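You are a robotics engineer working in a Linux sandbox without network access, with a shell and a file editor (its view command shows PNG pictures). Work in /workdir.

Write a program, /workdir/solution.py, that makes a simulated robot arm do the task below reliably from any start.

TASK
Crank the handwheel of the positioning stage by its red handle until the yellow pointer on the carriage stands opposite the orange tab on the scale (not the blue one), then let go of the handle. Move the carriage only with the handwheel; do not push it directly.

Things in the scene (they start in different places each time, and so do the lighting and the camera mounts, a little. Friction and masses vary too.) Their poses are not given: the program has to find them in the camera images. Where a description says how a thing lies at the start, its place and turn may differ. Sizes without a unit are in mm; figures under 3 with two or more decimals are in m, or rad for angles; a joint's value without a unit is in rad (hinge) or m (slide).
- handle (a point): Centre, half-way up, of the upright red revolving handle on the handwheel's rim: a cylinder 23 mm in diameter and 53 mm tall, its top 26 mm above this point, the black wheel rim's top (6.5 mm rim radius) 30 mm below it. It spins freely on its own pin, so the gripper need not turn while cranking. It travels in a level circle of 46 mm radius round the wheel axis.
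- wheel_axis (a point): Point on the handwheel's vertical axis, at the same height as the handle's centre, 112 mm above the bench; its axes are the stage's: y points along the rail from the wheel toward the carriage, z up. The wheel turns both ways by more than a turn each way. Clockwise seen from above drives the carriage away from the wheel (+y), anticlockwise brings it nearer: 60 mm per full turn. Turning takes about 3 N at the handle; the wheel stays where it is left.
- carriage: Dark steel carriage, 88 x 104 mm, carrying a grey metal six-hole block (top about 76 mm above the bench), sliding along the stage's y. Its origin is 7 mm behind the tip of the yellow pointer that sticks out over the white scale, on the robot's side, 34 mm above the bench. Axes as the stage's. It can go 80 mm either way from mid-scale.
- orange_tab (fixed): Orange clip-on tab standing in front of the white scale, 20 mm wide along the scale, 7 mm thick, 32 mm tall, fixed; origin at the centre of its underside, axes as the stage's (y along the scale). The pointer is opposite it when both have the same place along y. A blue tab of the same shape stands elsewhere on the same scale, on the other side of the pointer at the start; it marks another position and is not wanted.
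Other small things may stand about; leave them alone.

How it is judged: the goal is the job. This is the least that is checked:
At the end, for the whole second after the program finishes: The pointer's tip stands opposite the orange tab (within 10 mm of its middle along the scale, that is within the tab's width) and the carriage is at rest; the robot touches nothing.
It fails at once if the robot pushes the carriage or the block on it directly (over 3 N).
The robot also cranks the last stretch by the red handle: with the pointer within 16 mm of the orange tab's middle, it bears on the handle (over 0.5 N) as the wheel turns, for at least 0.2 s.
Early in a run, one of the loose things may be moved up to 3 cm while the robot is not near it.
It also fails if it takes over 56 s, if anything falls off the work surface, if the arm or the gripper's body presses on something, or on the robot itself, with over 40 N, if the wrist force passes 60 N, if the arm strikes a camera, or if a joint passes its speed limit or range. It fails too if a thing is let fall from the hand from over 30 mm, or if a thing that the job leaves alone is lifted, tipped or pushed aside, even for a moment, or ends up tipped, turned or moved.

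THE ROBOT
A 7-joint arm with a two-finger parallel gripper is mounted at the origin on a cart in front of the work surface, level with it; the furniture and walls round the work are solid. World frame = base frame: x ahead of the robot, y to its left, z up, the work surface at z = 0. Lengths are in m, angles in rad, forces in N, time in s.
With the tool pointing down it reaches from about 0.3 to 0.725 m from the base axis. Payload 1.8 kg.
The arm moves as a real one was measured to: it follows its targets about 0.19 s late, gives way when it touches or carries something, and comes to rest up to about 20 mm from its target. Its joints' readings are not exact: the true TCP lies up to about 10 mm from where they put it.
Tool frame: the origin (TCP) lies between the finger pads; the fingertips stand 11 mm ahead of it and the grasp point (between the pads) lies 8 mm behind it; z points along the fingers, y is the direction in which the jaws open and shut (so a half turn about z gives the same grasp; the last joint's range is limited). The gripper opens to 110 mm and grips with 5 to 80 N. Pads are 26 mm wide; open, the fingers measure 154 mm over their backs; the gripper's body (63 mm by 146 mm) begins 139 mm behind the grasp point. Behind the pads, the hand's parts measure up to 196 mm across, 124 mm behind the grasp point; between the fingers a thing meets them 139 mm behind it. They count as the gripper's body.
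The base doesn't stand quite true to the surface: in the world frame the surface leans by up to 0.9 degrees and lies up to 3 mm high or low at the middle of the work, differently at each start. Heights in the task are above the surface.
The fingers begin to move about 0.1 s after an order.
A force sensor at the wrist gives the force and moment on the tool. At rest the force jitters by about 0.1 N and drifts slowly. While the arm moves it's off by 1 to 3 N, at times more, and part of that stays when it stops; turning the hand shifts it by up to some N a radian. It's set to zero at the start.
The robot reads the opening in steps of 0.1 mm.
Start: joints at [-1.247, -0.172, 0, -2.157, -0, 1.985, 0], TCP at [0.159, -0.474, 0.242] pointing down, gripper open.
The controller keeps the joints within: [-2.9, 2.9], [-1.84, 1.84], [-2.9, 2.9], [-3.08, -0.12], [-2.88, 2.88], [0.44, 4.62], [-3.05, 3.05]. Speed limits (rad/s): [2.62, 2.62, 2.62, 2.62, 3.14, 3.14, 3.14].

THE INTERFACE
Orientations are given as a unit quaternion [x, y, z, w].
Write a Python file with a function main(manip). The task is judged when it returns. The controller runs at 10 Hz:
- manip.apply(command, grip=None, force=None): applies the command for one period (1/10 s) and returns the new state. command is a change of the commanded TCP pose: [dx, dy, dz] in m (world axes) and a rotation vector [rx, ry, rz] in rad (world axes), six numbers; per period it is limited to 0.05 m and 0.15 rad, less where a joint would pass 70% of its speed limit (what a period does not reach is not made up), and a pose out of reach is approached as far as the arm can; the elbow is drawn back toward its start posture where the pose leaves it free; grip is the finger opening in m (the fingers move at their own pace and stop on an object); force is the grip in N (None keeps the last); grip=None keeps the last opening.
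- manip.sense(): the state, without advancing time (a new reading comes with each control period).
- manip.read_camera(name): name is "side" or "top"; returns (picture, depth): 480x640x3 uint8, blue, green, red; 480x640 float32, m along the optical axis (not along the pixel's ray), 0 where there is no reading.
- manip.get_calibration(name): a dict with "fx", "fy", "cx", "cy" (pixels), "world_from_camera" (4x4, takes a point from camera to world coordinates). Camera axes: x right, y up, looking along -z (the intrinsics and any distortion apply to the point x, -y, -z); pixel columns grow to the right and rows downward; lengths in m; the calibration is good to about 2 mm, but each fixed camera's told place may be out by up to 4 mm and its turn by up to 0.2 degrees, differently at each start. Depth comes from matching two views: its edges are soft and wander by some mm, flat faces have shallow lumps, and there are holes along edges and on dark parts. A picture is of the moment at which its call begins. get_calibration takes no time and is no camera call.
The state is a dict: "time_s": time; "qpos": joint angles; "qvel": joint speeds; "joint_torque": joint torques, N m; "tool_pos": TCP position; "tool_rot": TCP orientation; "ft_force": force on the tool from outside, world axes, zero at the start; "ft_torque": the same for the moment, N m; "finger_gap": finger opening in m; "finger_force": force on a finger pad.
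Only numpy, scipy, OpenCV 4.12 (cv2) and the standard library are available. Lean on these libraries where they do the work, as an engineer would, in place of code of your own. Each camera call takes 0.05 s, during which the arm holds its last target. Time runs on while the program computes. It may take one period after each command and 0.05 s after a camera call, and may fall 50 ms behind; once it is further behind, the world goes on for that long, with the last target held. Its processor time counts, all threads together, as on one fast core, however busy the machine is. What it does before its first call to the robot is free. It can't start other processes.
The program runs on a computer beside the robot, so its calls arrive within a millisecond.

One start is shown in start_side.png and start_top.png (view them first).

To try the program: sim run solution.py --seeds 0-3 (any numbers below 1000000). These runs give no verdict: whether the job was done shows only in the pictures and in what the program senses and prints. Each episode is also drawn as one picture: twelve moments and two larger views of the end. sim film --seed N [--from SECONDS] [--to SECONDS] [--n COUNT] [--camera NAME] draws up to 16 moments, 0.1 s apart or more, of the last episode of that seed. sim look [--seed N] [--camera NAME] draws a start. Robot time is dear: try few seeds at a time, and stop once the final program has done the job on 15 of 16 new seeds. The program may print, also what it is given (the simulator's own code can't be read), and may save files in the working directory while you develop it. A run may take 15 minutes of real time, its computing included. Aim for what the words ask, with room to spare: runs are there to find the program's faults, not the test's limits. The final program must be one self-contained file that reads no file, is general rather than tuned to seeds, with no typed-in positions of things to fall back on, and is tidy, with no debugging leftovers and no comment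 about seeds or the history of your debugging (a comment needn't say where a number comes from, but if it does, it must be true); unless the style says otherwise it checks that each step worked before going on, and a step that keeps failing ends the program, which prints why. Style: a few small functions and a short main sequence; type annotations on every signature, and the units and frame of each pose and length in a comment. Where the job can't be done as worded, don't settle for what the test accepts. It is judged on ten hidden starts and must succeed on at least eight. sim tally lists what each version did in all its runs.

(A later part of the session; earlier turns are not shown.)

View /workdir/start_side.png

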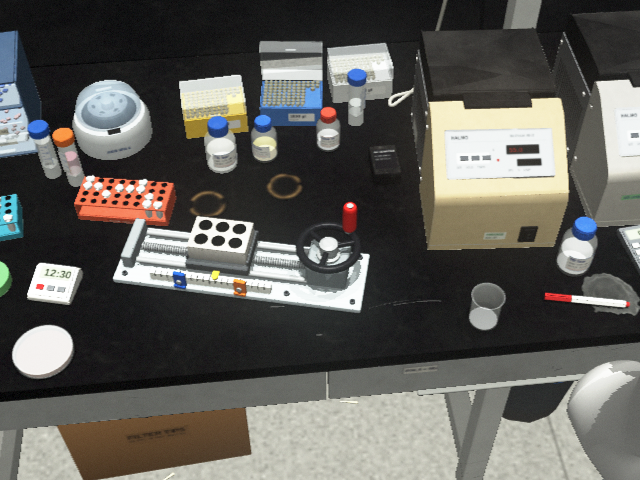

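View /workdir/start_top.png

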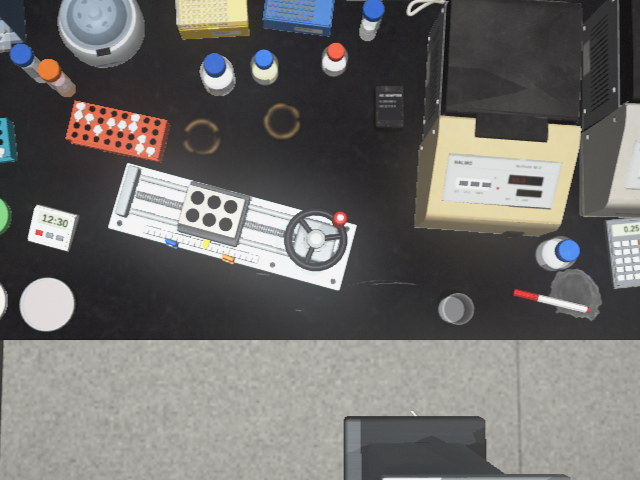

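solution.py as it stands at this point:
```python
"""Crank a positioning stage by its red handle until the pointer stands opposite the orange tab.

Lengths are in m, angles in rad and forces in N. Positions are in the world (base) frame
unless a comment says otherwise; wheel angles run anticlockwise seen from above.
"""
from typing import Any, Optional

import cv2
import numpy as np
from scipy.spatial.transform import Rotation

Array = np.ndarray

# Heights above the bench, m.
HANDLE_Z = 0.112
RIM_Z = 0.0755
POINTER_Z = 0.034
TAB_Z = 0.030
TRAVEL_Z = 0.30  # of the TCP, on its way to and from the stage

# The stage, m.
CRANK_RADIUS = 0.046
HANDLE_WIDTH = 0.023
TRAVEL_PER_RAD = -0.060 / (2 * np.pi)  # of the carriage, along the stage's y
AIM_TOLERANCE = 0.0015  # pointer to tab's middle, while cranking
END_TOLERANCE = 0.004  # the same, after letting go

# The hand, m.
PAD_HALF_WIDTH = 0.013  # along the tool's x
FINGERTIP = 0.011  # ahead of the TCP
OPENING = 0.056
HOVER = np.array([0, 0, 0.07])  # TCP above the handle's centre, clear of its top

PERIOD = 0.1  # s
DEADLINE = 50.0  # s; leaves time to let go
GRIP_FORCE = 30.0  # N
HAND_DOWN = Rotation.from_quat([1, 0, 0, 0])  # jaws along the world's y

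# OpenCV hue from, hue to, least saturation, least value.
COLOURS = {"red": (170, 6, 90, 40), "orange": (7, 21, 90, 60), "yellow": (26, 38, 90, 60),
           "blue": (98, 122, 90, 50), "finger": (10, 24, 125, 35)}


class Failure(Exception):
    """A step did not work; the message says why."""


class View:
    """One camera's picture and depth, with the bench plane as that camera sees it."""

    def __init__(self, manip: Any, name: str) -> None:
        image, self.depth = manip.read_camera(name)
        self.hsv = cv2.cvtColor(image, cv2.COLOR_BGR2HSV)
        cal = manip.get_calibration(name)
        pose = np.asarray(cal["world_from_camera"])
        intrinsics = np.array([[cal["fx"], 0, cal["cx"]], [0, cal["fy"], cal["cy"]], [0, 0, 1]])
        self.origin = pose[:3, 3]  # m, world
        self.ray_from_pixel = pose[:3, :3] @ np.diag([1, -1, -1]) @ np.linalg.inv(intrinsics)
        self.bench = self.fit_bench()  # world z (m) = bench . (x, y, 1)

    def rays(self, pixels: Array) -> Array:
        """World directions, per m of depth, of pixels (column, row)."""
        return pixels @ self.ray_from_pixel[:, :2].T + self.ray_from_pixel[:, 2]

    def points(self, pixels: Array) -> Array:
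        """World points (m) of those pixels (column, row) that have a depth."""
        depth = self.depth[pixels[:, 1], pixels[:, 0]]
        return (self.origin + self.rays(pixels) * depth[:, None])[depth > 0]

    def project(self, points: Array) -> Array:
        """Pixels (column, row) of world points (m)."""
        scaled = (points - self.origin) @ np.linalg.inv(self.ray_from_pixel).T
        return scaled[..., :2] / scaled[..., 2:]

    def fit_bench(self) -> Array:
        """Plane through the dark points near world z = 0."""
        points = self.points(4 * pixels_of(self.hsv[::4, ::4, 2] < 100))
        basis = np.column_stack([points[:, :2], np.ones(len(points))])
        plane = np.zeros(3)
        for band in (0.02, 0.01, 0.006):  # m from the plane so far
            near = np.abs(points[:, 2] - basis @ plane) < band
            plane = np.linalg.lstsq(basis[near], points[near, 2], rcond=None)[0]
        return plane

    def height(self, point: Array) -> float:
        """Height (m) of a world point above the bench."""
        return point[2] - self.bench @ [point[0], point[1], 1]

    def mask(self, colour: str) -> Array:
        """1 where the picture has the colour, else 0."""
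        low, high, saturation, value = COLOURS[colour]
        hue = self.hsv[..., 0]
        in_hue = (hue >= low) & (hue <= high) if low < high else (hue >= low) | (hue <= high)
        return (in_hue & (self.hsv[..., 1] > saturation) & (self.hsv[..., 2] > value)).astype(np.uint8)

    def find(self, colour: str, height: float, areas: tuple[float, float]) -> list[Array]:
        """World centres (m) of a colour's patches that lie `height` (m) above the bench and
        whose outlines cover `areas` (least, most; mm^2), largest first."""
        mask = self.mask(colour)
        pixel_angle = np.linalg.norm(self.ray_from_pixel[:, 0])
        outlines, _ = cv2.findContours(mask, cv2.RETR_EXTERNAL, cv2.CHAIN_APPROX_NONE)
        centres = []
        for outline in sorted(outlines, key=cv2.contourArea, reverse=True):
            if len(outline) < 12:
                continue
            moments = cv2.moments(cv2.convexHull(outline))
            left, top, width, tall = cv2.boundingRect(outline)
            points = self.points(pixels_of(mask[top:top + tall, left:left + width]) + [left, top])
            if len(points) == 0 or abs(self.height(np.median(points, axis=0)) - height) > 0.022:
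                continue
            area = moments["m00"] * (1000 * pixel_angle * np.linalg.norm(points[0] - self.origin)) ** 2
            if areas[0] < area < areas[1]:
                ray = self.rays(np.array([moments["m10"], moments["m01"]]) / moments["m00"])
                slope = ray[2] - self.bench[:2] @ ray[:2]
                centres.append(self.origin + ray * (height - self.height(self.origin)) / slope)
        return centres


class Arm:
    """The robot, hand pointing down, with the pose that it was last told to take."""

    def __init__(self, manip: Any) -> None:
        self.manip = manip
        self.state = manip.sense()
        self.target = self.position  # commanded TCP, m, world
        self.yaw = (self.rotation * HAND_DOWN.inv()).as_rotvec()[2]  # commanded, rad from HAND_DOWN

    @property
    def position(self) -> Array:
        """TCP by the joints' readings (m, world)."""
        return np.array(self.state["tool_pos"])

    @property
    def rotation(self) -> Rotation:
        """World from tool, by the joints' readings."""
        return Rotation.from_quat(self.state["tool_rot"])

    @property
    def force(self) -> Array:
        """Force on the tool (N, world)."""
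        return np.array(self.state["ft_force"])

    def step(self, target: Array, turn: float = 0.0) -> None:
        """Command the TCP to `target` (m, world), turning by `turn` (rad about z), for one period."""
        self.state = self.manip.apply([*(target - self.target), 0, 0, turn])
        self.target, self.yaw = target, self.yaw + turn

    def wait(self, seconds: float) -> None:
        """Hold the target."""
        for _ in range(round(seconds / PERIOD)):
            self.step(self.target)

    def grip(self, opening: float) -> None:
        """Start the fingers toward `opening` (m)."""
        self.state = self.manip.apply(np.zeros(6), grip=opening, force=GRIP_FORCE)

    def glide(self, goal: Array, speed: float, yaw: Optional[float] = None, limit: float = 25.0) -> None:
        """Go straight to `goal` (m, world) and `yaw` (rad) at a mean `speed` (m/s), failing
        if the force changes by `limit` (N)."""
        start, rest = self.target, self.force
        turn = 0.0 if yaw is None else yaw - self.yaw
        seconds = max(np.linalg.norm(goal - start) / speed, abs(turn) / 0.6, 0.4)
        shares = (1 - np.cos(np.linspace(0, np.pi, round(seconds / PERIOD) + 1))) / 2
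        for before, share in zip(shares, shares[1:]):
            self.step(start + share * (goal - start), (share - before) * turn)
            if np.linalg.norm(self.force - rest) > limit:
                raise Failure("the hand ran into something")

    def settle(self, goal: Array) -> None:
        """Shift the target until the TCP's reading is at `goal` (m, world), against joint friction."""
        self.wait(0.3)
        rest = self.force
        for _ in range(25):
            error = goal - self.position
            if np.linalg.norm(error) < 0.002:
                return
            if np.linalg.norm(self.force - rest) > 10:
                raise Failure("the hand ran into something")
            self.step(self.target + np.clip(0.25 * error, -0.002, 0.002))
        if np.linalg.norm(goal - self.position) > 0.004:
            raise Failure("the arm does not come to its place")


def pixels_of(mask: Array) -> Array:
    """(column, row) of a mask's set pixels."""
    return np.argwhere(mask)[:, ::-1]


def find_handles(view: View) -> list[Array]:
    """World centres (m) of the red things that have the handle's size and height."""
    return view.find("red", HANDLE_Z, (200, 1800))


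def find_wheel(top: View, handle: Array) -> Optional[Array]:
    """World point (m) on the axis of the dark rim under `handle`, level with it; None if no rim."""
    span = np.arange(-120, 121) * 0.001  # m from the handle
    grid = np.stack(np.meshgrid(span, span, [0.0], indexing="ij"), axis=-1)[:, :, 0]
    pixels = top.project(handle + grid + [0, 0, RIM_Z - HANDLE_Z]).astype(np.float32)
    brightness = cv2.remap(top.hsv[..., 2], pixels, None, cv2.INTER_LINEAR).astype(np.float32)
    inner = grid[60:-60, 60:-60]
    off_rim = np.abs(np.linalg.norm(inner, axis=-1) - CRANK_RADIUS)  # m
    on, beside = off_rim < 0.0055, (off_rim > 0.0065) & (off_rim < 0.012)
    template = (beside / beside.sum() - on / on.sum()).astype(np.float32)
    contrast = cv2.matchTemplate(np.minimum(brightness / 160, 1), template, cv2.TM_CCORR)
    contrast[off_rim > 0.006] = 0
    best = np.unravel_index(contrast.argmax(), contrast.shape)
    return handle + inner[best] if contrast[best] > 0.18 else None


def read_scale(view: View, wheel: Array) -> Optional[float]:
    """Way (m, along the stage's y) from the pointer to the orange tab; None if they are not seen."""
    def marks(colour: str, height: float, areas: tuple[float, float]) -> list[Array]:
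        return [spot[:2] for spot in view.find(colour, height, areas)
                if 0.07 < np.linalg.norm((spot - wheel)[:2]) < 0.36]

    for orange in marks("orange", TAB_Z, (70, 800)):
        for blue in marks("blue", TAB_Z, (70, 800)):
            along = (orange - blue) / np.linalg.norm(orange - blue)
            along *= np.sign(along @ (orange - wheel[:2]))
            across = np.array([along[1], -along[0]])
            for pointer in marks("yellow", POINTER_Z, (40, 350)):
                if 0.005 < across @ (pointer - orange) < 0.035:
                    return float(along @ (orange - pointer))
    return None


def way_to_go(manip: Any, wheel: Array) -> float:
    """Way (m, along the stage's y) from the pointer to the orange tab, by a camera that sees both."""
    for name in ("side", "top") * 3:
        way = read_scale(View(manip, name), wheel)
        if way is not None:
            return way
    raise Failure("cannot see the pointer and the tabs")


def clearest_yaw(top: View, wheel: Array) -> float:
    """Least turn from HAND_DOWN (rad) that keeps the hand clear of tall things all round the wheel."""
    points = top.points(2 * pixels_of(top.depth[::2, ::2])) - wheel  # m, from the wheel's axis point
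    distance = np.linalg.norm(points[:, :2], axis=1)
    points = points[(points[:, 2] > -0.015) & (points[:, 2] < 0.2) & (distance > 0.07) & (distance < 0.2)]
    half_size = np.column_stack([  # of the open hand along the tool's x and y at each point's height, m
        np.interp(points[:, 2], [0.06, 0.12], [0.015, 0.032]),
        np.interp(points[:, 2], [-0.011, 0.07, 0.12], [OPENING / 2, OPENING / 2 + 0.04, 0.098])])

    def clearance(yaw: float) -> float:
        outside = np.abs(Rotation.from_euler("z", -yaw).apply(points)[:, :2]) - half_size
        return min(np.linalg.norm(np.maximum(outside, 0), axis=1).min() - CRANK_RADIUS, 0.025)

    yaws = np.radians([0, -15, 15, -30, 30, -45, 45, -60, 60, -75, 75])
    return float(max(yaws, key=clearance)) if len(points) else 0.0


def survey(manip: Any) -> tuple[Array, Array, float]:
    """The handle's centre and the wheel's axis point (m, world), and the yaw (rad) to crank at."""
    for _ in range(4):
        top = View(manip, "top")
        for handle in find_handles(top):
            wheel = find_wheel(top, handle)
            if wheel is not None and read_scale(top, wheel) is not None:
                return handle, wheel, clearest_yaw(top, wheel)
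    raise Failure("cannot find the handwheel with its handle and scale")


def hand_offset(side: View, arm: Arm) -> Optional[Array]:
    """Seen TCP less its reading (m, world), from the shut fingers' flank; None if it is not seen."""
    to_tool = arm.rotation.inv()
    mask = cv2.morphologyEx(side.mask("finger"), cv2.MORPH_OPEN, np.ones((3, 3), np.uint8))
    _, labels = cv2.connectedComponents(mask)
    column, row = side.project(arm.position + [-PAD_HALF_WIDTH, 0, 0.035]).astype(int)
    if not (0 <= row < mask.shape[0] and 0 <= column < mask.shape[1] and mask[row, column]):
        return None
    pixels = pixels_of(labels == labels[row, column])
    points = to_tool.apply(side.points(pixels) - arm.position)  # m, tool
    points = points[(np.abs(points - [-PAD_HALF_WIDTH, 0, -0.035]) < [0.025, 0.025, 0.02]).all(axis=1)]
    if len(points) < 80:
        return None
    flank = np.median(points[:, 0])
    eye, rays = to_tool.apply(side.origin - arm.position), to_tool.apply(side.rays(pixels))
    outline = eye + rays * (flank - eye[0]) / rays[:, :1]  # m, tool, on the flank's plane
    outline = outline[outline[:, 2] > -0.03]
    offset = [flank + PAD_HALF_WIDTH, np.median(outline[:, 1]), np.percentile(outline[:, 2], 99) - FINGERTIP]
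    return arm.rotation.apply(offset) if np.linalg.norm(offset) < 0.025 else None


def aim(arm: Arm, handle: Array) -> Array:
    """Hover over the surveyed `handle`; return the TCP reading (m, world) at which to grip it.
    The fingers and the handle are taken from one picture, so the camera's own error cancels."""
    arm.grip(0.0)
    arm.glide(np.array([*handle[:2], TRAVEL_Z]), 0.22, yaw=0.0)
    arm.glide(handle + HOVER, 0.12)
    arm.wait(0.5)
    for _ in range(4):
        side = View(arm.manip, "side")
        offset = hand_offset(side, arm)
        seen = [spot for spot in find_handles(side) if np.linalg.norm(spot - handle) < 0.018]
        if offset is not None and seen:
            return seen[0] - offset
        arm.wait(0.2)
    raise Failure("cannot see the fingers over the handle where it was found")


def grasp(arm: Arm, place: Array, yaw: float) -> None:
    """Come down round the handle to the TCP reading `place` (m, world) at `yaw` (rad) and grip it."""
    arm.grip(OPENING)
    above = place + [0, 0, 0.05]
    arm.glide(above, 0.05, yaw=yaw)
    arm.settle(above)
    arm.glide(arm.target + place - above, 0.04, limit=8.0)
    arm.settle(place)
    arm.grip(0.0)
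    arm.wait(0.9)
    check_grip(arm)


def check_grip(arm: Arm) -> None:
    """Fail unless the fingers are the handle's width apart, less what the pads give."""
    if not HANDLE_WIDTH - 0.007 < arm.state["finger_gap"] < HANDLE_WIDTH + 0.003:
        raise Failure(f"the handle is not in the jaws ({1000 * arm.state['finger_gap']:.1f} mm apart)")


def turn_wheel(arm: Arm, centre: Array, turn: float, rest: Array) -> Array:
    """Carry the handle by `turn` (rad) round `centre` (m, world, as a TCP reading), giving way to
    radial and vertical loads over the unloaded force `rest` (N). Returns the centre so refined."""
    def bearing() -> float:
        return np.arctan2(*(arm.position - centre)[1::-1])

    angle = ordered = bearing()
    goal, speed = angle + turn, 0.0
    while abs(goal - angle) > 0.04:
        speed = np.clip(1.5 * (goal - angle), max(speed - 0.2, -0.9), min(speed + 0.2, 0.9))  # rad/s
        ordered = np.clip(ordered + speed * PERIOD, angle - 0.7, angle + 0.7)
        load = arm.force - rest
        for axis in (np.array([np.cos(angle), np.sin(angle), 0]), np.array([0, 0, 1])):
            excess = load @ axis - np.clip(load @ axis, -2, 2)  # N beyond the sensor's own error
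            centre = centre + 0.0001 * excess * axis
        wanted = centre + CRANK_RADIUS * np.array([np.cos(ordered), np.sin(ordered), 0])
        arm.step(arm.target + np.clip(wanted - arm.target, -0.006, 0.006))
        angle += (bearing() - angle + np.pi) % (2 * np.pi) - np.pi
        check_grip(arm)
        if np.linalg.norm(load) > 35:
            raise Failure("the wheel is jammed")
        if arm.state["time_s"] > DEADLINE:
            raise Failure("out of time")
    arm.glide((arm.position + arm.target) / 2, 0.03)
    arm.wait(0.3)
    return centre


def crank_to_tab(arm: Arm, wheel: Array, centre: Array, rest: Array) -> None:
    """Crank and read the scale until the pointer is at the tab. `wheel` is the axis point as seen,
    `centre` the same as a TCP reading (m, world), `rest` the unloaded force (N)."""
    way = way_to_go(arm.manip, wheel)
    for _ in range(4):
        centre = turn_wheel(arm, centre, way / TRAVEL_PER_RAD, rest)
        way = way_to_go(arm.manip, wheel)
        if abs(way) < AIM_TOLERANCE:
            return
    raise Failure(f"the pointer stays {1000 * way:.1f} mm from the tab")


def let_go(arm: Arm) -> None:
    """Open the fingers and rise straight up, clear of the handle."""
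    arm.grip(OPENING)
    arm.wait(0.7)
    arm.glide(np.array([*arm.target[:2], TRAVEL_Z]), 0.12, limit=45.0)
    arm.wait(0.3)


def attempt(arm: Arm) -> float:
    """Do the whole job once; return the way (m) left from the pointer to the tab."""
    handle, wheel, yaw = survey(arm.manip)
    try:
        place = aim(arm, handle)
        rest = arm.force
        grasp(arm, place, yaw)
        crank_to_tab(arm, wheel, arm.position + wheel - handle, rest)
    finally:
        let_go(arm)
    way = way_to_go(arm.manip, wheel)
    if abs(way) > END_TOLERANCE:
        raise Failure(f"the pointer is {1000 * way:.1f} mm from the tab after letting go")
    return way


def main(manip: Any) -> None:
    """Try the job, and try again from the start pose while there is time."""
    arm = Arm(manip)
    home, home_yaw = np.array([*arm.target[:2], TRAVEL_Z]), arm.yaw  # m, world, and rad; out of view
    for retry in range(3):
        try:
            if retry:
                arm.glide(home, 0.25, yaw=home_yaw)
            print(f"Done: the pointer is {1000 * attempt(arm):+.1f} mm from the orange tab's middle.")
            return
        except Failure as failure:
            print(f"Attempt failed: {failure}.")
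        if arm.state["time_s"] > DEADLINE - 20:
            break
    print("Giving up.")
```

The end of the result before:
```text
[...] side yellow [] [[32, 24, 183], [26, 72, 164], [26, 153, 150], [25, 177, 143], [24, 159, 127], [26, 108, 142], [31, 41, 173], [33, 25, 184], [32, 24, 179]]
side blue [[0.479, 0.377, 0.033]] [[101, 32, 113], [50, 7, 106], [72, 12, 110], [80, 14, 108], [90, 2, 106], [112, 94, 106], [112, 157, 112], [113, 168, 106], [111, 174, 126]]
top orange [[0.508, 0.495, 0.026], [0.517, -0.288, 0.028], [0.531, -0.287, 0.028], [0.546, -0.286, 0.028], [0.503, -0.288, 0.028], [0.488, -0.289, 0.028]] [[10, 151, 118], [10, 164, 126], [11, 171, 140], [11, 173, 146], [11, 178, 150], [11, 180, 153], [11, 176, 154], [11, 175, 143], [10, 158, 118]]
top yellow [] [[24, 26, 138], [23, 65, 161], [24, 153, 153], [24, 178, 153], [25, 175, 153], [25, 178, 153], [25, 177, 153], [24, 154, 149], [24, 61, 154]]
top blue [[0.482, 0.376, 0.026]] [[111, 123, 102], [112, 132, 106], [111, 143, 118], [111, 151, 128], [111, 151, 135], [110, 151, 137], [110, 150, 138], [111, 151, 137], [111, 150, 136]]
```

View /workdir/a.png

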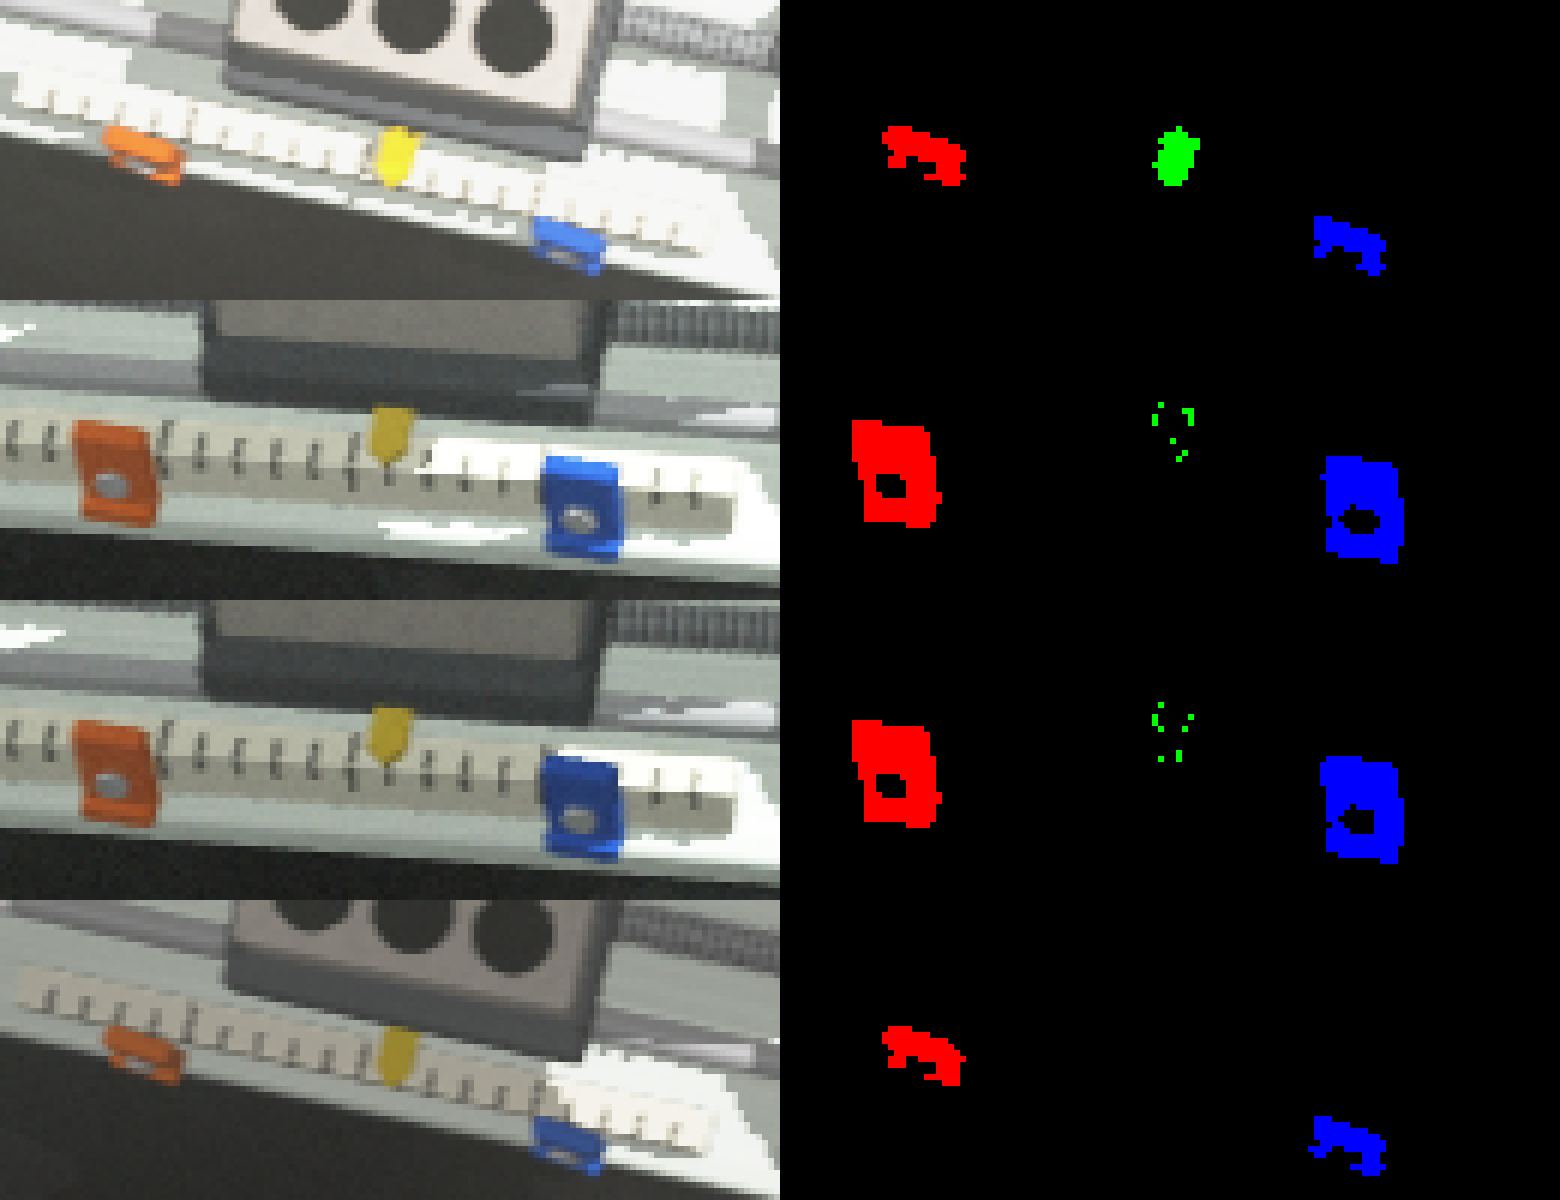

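```bash
cd /workdir; python3 - <<'E'
s=open('solution.py').read()
def rep(a,b):
    global s
    assert s.count(a)==1,a
    s=s.replace(a,b)
rep('"orange": (7, 21, 90, 60), "yellow": (26, 38, 90, 60)','"orange": (5, 19, 90, 45), "yellow": (20, 38, 90, 60)')
rep('(98, 122, 90, 50)','(98, 122, 90, 40)')
rep('''        cal = manip.get_calibration(name)
''','''        # Overexposure clips the red channel and turns warm hues yellower: turn them back.
        self.hsv[cv2.inRange(self.hsv, (18, 0, 236), (40, 255, 255)) > 0, 0] -= 6
        cal = manip.get_calibration(name)
''')
open('solution.py','w').write(s)
E
cat > t2.py <<'E'
import pickle,glob,sys
from solution import *
np.set_printoptions(suppress=True,linewidth=200)
class M:
    def __init__(s,fr,cal): s.fr=fr;s.cal=cal
    def read_camera(s,n): return s.fr
    def get_calibration(s,n): return s.cal[n]
def var(fr):
    out=[]
    for g in([1,1,1],[.6,.6,.6],[1.25,1.25,1.25],[.88,.95,1.05],[1.08,1,.92]):
        out.append((np.clip(fr[0]*np.array(g),0,255).astype(np.uint8),fr[1]))
    return out
def f(x): return None if x is None else round(x*1000,1)
for fn in sorted(glob.glob('data/[rc]_*')):
    d=pickle.load(open(fn,'rb'))
    if 'S' in d: S=[(n,fr) for n,s,fr in d['S']];cal=d['cal'];S=[S[0],S[2],S[-2],S[-1]]
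    else: S=[(n,d[n]['frames'][0]) for n in('top','side')];cal={n:d[n]['cal'] for n in('top','side')}
    h,w,y=survey(M(S[0][1],cal))
    print([[f(read_scale(View(M(x,cal),n),w)) for x in var(fr)] for n,fr in S],[f(np.linalg.norm(survey(M(x,cal))[1]-w)) for x in var(S[0][1])[1:]])
E
python3 t2.py
```

```text
[[74.1, 74.3, 74.2, 74.3, 74.1], [73.2, 73.2, 73.0, 73.2, 72.8]] [np.float64(0.6), np.float64(0.2), np.float64(0.0), np.float64(0.3)]
[[29.1, 28.9, 29.1, 28.5, 29.1], [28.8, 28.8, 28.7, 28.6, 28.9]] [np.float64(1.0), np.float64(0.0), np.float64(0.3), np.float64(0.2)]
[[36.2, 36.3, 36.3, 36.6, 36.8], [35.9, 36.0, 35.8, 36.0, 35.8]] [np.float64(0.1), np.float64(0.1), np.float64(0.1), np.float64(0.0)]
[[50.5, 50.7, 50.0, 50.8, 47.9], [50.5, 50.4, 50.0, 50.6, 49.4]] [np.float64(0.3), np.float64(0.0), np.float64(0.1), np.float64(0.3)]
Traceback (most recent call last):
  File "/workdir/t2.py", line 19, in <module>
    print([[f(read_scale(View(M(x,cal),n),w)) for x in var(fr)] for n,fr in S],[f(np.linalg.norm(survey(M(x,cal))[1]-w)) for x in var(S[0][1])[1:]])
                                                                                                 ~~~~~~^^^^^^^^^^
  File "/workdir/solution.py", line 263, in survey
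    raise Failure("cannot find the handwheel with its handle and scale")
solution.Failure: cannot find the handwheel with its handle and scale
```

```bash
cd /workdir; sed -i 's/^    print(\[\[f.*/    print([[f(read_scale(View(M(x,cal),n),w)) for x in var(fr)] for n,fr in S],[(lambda q:None if q is None else float(f(np.linalg.norm(q-w))))(find_wheel(View(M(x,cal),"top"),h)) for x in var(S[0][1])],[len(find_handles(View(M(x,cal),"top"))) for x in var(S[0][1])])/' t2.py; python3 t2.py
```

```text
[[74.1, 74.3, 74.2, 74.3, 74.1], [73.2, 73.2, 73.0, 73.2, 72.8]] [0.0, 1.4, 0.0, 0.0, 0.0] [1, 1, 1, 1, 1]
[[29.1, 28.9, 29.1, 28.5, 29.1], [28.8, 28.8, 28.7, 28.6, 28.9]] [0.0, 1.0, 0.0, 0.0, 0.0] [1, 1, 1, 1, 1]
[[36.2, 36.3, 36.3, 36.6, 36.8], [35.9, 36.0, 35.8, 36.0, 35.8]] [0.0, 0.0, 0.0, 0.0, 0.0] [1, 1, 1, 1, 1]
[[50.5, 50.7, 50.0, 50.8, 47.9], [50.5, 50.4, 50.0, 50.6, 49.4]] [0.0, 1.0, 0.0, 0.0, 0.0] [1, 1, 1, 1, 1]
[[-56.4, -56.4, -58.3, None, None], [-57.3, -58.1, -58.2, -56.9, -58.3]] [0.0, 0.0, 0.0, 0.0, 0.0] [1, 1, 1, 1, 1]
[[-64.0, -64.9, -64.0, -63.8, None], [-64.3, -64.6, -64.8, -64.8, -64.8]] [0.0, 1.0, 0.0, 0.0, 0.0] [1, 1, 1, 1, 1]
[[44.8, 44.8, 45.0, 45.1, 42.7], [44.2, 44.2, 44.1, 44.2, 44.2]] [0.0, 1.0, 0.0, 0.0, 0.0] [1, 1, 1, 1, 1]
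[[-42.0, -42.6, -42.5, -42.2, -42.5], [-42.3, -43.0, -43.0, -42.3, -42.8]] [0.0, 1.4, 0.0, 0.0, 0.0] [1, 1, 1, 1, 1]
[[29.0, 29.0, 29.1, 28.5, 29.4], [28.8, 28.7, 28.7, 28.9, 28.6], [0.5, 0.4, 0.5, 1.3, 0.4], [0.6, -0.2, -0.8, 1.0, -0.3]] [0.0, 0.0, 0.0, 0.0, 0.0] [1, 1, 1, 1, 1]
[[74.1, 74.3, 74.2, 74.3, 74.1], [73.6, 73.7, 73.4, 73.6, 73.4], [0.2, 0.3, -0.2, 0.7, -0.0], [0.2, 0.1, -0.1, 0.4, -1.9]] [0.0, 1.4, 0.0, 0.0, 0.0] [1, 1, 1, 1, 1]
[[41.5, 41.4, 41.5, 41.6, 41.3], [41.0, 40.9, 41.2, 41.5, 40.6], [0.6, 0.6, 0.5, 0.8, 0.3], [0.6, 0.6, 0.8, 1.0, 0.3]] [0.0, 1.0, 0.0, 0.0, 0.0] [1, 1, 1, 1, 1]
[[52.4, 52.2, 52.1, 52.1, 51.9], [52.1, 52.1, 52.0, 52.1, 52.3], [0.4, 0.4, 0.2, 0.1, 0.3], [0.3, 0.4, -0.5, 0.4, -1.2]] [0.0, 0.0, 0.0, 0.0, 0.0] [1, 1, 1, 1, 1]
[[-71.9, -73.0, -72.7, -71.4, -78.5], [-72.1, -72.0, -72.1, -72.1, -72.4], [-0.5, -0.5, -0.4, -0.4, -0.7], [-0.4, -0.1, -0.2, -0.6, -0.5]] [0.0, 1.0, 0.0, 0.0, 0.0] [1, 1, 1, 1, 1]
[[-48.4, -48.5, -48.2, -49.6, -50.2], [-49.7, -49.7, -49.8, -50.3, -50.1], [0.5, 0.3, 0.2, 0.6, 0.1], [0.6, 0.5, 0.5, 0.3, -1.5]] [0.0, 1.0, None, 0.0, 0.0] [1, 1, 1, 1, 1]
[[-50.7, -50.6, -50.4, -50.2, -50.3], [-49.9, -49.9, -49.8, -49.9, -50.0], [0.7, 0.3, 0.7, 0.7, -0.6], [0.7, 0.7, 0.8, 0.7, -0.4]] [0.0, 0.0, 1.0, 0.0, 0.0] [1, 1, 1, 1, 1]
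[[69.5, 69.5, 69.9, None, 70.0], [69.4, 69.5, 69.4, 69.8, 69.6], [69.4, 69.6, 69.5, 69.8, 69.6], [70.3, 70.3, 70.3, 70.0, 70.6]] [0.0, 1.0, 0.0, 0.0, 0.0] [1, 1, 1, 1, 1]
```

```bash
cd /workdir; python3 - <<'E'
s=open('solution.py').read()
def rep(a,b):
    global s
    assert s.count(a)==1,a
    s=s.replace(a,b)
rep('"orange": (5, 19, 90, 45), "yellow": (20, 38, 90, 60)','"orange": (4, 19, 75, 45), "yellow": (20, 38, 85, 60)')
rep('(98, 122, 90, 40)','(98, 122, 80, 40)')
rep('np.minimum(brightness / 160, 1)','np.minimum(brightness / 200, 1)')
rep('> 0.18 else','> 0.12 else')
s=s.replace('(70, 800)','(50, 800)')
rep('''            if wheel is not None and read_scale(top, wheel) is not None:
''','''            if wheel is not None and any(read_scale(view, wheel) is not None for view in (top, side)):
''')
rep('''        top = View(manip, "top")
''','''        top, side = View(manip, "top"), View(manip, "side")
''')
open('solution.py','w').write(s)
E
python3 t2.py
```

```text
[[74.3, 74.4, 74.4, 74.0, 73.9], [73.2, 73.2, 72.9, 73.4, 72.9]] [0.0, 1.0, 1.0, 0.0, 0.0] [1, 1, 1, 1, 1]
[[29.0, 28.9, 29.2, 28.3, 29.4], [28.8, 28.8, 28.6, 28.5, 28.6]] [0.0, 0.0, 1.0, 0.0, 0.0] [1, 1, 1, 1, 1]
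[[36.2, 36.2, 36.1, 36.6, 36.4], [36.0, 36.0, 35.8, 35.9, 35.5]] [0.0, 0.0, 0.0, 0.0, 0.0] [1, 1, 1, 1, 1]
[[50.4, 50.7, 50.2, 50.6, 47.8], [50.5, 50.4, 50.0, 50.5, 50.1]] [0.0, 1.0, 0.0, 0.0, 0.0] [1, 1, 1, 1, 1]
[[-56.3, -56.3, -58.2, None, -63.4], [-57.2, -58.1, -58.2, -56.7, -58.3]] [0.0, 0.0, 0.0, 0.0, 0.0] [1, 1, 1, 1, 1]
[[-63.7, -63.8, -64.0, -63.8, -64.9], [-63.9, -64.2, -64.7, -64.8, -64.8]] [0.0, 1.0, 0.0, 0.0, 0.0] [1, 1, 1, 1, 1]
[[44.7, 44.8, 44.8, 45.1, 42.6], [44.0, 44.0, 43.7, 44.1, 43.8]] [0.0, 1.0, 0.0, 0.0, 0.0] [1, 1, 1, 1, 1]
[[-42.1, -42.6, -42.0, -42.0, -42.9], [-42.4, -43.0, -43.1, -42.6, -42.8]] [0.0, 1.0, 0.0, 0.0, 0.0] [1, 1, 1, 1, 1]
[[29.0, 28.9, 29.1, 28.2, 29.4], [28.8, 28.8, 28.7, 29.0, 28.6], [0.5, 0.5, 0.6, 1.0, 0.5], [0.5, -0.6, -0.8, 0.9, -0.3]] [0.0, 0.0, 0.0, 0.0, 0.0] [1, 1, 1, 1, 1]
[[74.2, 74.4, 74.4, 74.0, 73.9], [73.5, 73.7, 73.4, 73.4, 73.5], [0.3, 0.4, 0.1, 0.2, -0.0], [0.2, 0.2, 0.0, 0.6, -2.1]] [0.0, 1.0, 1.0, 0.0, 0.0] [1, 1, 1, 1, 1]
[[41.5, 41.5, 41.4, 41.5, 41.3], [41.0, 40.9, 41.0, 41.6, 40.6], [0.3, 0.5, 0.0, 0.6, 0.3], [0.3, 0.4, 0.3, 1.0, 0.3]] [0.0, 0.0, 1.0, 0.0, 0.0] [1, 1, 1, 1, 1]
[[52.2, 51.9, 52.2, 51.9, 51.9], [52.1, 52.1, 52.0, 51.6, 52.3], [0.4, 0.4, 0.2, -0.3, 0.4], [0.3, 0.3, -0.4, -0.1, -1.1]] [0.0, 0.0, 0.0, 0.0, 0.0] [1, 1, 1, 1, 1]
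[[-72.1, -73.2, -72.8, -71.4, -78.5], [-72.1, -72.0, -72.1, -72.0, -72.4], [-0.6, -0.5, -0.4, -0.3, -0.8], [-0.4, -0.1, -0.2, -0.5, -0.5]] [0.0, 1.0, 0.0, 0.0, 0.0] [1, 1, 1, 1, 1]
[[-48.9, -48.8, -48.3, -49.7, -50.4], [-49.8, -49.9, -49.9, -49.9, -50.1], [0.4, 0.3, 0.0, 1.0, 0.1], [0.5, 0.3, 0.2, 0.6, -1.5]] [0.0, 0.0, 1.0, 0.0, 0.0] [1, 1, 1, 1, 1]
[[-50.3, -50.6, -50.0, -50.1, -50.3], [-49.9, -49.9, -49.8, -50.4, -49.9], [0.8, 0.3, 0.7, 0.1, -0.6], [0.7, 0.7, 0.9, 0.6, -0.3]] [0.0, 0.0, 0.0, 0.0, 0.0] [1, 1, 1, 1, 1]
[[69.7, 69.5, 69.9, None, 70.0], [69.5, 69.6, 69.4, 69.8, 69.3], [69.5, 69.5, 69.5, 69.8, 69.3], [70.0, 70.2, 70.0, 70.3, 70.6]] [0.0, 1.0, 0.0, 0.0, 0.0] [1, 1, 1, 1, 1]
```

```bash
cd /workdir; sim run solution.py --seeds 206; sim run solution.py --seeds 6; sim run solution.py --seeds 300-307 | grep -v drawn
```

```text
seed 206: ran (22.7 s)
  peaks (forces smoothed over 0.04 s; joint_speed as a share of its limit): {'wrist_N': 6.47, 'joint_speed': 0.22}
  printed:
    Done: the pointer is +0.2 mm from the orange tab's middle.
seed 206 drawn, picture: /workdir/pics/film_27_206.png
1 run
seed 6: ran (21.4 s)
  peaks (forces smoothed over 0.04 s; joint_speed as a share of its limit): {'wrist_N': 6.89, 'joint_speed': 0.24}
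  printed:
    Done: the pointer is -0.1 mm from the orange tab's middle.
seed 6 drawn, picture: /workdir/pics/film_28_6.png
1 run
seed 300: ran (19.5 s)
  peaks (forces smoothed over 0.04 s; joint_speed as a share of its limit): {'wrist_N': 5.99, 'joint_speed': 0.23}
  printed:
    Done: the pointer is -0.0 mm from the orange tab's middle.
seed 301: ran (20.6 s)
  peaks (forces smoothed over 0.04 s; joint_speed as a share of its limit): {'wrist_N': 5.16, 'joint_speed': 0.21}
  printed:
    Done: the pointer is +0.2 mm from the orange tab's middle.
seed 302: ran (22.4 s)
  peaks (forces smoothed over 0.04 s; joint_speed as a share of its limit): {'wrist_N': 6.05, 'joint_speed': 0.25}
  printed:
    Done: the pointer is -0.5 mm from the orange tab's middle.
seed 303: ran (19.4 s)
  peaks (forces smoothed over 0.04 s; joint_speed as a share of its limit): {'wrist_N': 6.1, 'joint_speed': 0.22}
  printed:
    Done: the pointer is +0.0 mm from the orange tab's middle.
seed 304: ran (19.7 s)
  peaks (forces smoothed over 0.04 s; joint_speed as a share of its limit): {'wrist_N': 6.09, 'joint_speed': 0.23}
  printed:
    Done: the pointer is +0.2 mm from the orange tab's middle.
seed 305: ran (22.3 s)
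  peaks (forces smoothed over 0.04 s; joint_speed as a share of its limit): {'wrist_N': 6.98, 'joint_speed': 0.21}
  printed:
    Done: the pointer is -0.6 mm from the orange tab's middle.
seed 306: ran (23.3 s)
  peaks (forces smoothed over 0.04 s; joint_speed as a share of its limit): {'wrist_N': 7.23, 'joint_speed': 0.24}
  printed:
    Done: the pointer is -0.2 mm from the orange tab's middle.
seed 307: ran (21.3 s)
  peaks (forces smoothed over 0.04 s; joint_speed as a share of its limit): {'wrist_N': 7.17, 'joint_speed': 0.23}
  printed:
    Done: the pointer is -0.1 mm from the orange tab's middle.
8 run
```

```bash
cd /workdir; sim run solution.py --seeds 308-315 | grep -v drawn; python3 - <<'E'
import cv2,glob,numpy as np
t=[]
for s in range(300,316):
    im=cv2.imread(glob.glob(f'pics/film_*_{s}.png')[0])
    a=cv2.resize(im[90:165,50:290],(480,150),interpolation=cv2.INTER_CUBIC);b=im[855:1005,700:1180].copy()
    cv2.putText(a,str(s),(5,140),0,.6,(0,255,0),2);t.append(np.hstack([a,b]))
cv2.imwrite('a.png',np.vstack([np.hstack(t[i:i+2]) for i in range(0,16,2)]))
E
sim tally
```

View /workdir/a.png

View /workdir/pics/film_28_6.png

```text
seed 308: ran (21.8 s)
  peaks (forces smoothed over 0.04 s; joint_speed as a share of its limit): {'wrist_N': 6.09, 'joint_speed': 0.22}
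  printed:
    Done: the pointer is -0.0 mm from the orange tab's middle.
seed 309: ran (20.6 s)
  peaks (forces smoothed over 0.04 s; joint_speed as a share of its limit): {'wrist_N': 6.85, 'joint_speed': 0.24}
  printed:
    Done: the pointer is -0.5 mm from the orange tab's middle.
seed 310: ran (20.8 s)
  peaks (forces smoothed over 0.04 s; joint_speed as a share of its limit): {'wrist_N': 5.47, 'joint_speed': 0.2}
  printed:
    Done: the pointer is -0.5 mm from the orange tab's middle.
seed 311: ran (21.0 s)
  peaks (forces smoothed over 0.04 s; joint_speed as a share of its limit): {'wrist_N': 5.62, 'joint_speed': 0.26}
  printed:
    Done: the pointer is -0.1 mm from the orange tab's middle.
seed 312: ran (22.6 s)
  peaks (forces smoothed over 0.04 s; joint_speed as a share of its limit): {'wrist_N': 5.15, 'joint_speed': 0.21}
  printed:
    Done: the pointer is -0.2 mm from the orange tab's middle.
seed 313: ran (19.7 s)
  peaks (forces smoothed over 0.04 s; joint_speed as a share of its limit): {'wrist_N': 6.54, 'joint_speed': 0.24}
  printed:
    Done: the pointer is +0.0 mm from the orange tab's middle.
seed 314: ran (22.8 s)
  peaks (forces smoothed over 0.04 s; joint_speed as a share of its limit): {'wrist_N': 6.65, 'joint_speed': 0.24}
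  printed:
    Done: the pointer is -0.6 mm from the orange tab's middle.
seed 315: ran (18.9 s)
  peaks (forces smoothed over 0.04 s; joint_speed as a share of its limit): {'wrist_N': 6.49, 'joint_speed': 0.21}
  printed:
    Done: the pointer is +0.4 mm from the orange tab's middle.
8 run
version 1, cap.py: 8 runs, on seeds 0-7; peak wrist force 0 N, highest fall 0 mm, largest shift of a thing to be left alone 0 mm
version 2, hov.py: 2 runs, on seeds 0-1; peak wrist force 1 N, highest fall 0 mm, largest shift of a thing to be left alone 0 mm
version 3, dbg.py: 2 runs, on seeds 0-1; peak wrist force 7 N, highest fall 0 mm, largest shift of a thing to be left alone 0 mm
version 4, dbg.py: 5 runs, on seeds 100-104; peak wrist force 6 N, highest fall 0 mm, largest shift of a thing to be left alone 0 mm
version 5, solution.py: 8 runs, on seeds 200-207; peak wrist force 7 N, highest fall 0 mm, largest shift of a thing to be left alone 0 mm
version 6, dbg.py: 1 runs, on seeds 206; peak wrist force 5 N, highest fall 0 mm, largest shift of a thing to be left alone 0 mm
version 7, solution.py as it stands: 18 runs, on seeds 6,206,300-315; peak wrist force 7 N, highest fall 0 mm, largest shift of a thing to be left alone 0 mm
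```

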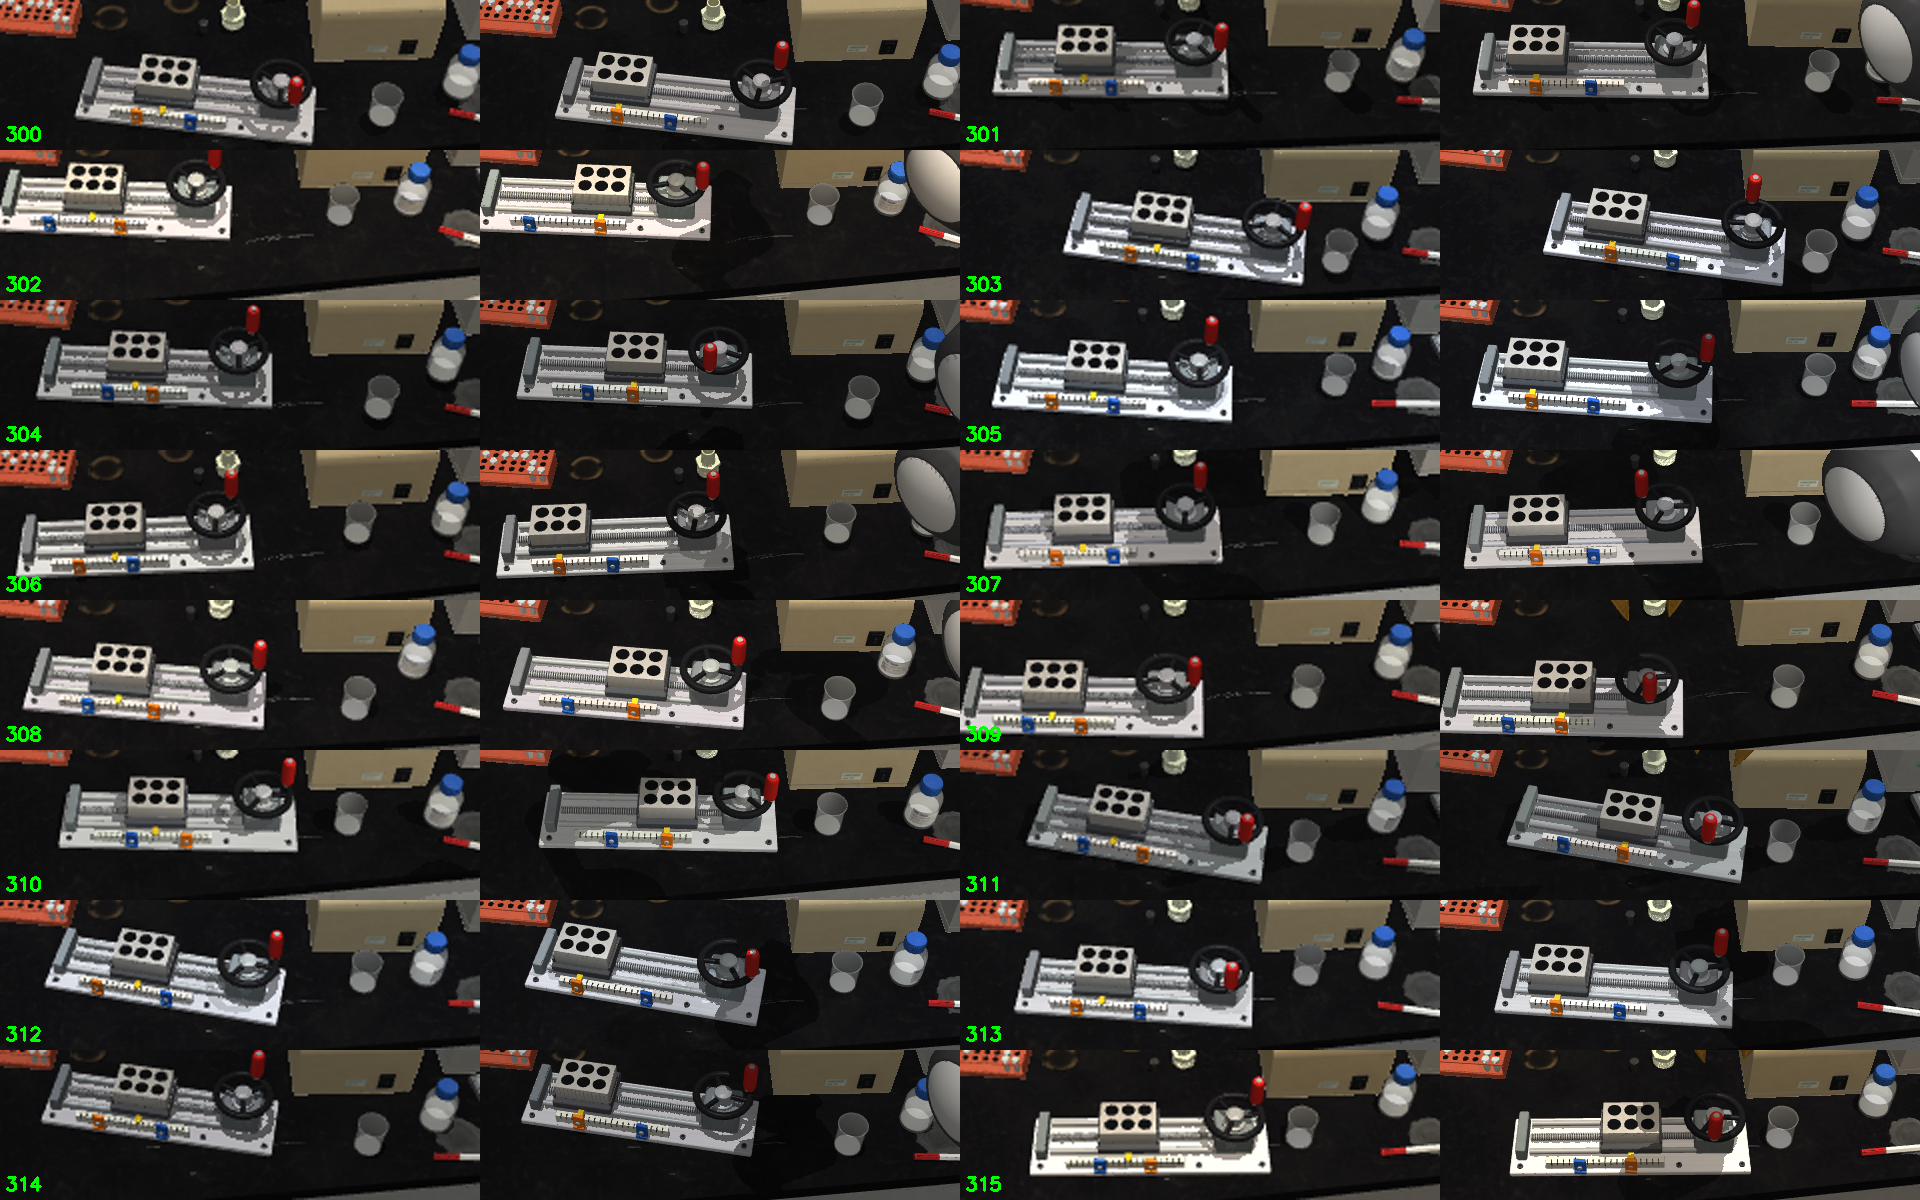

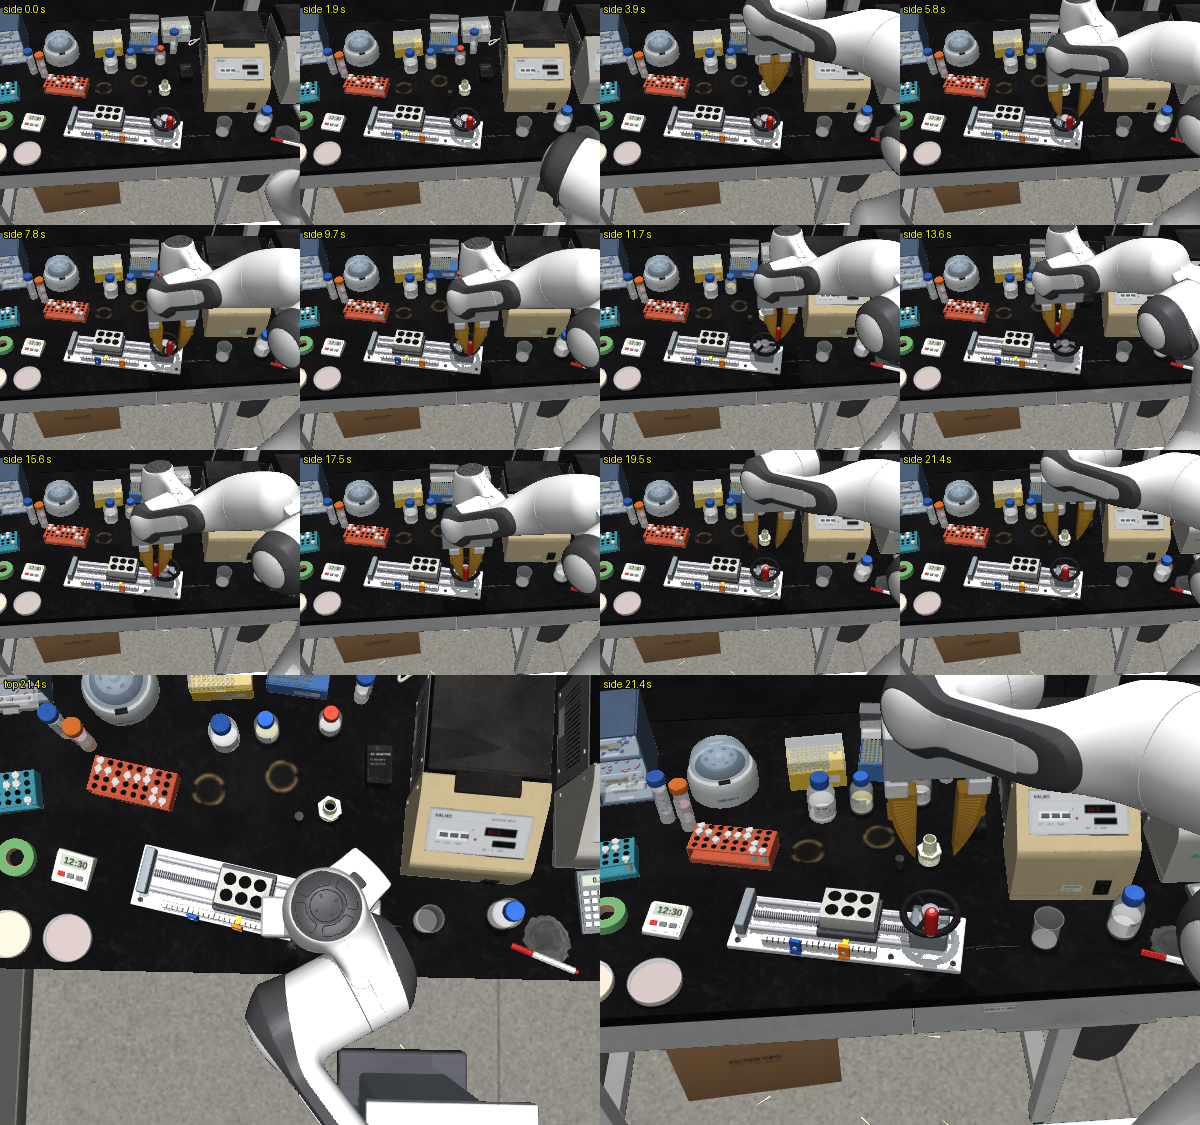

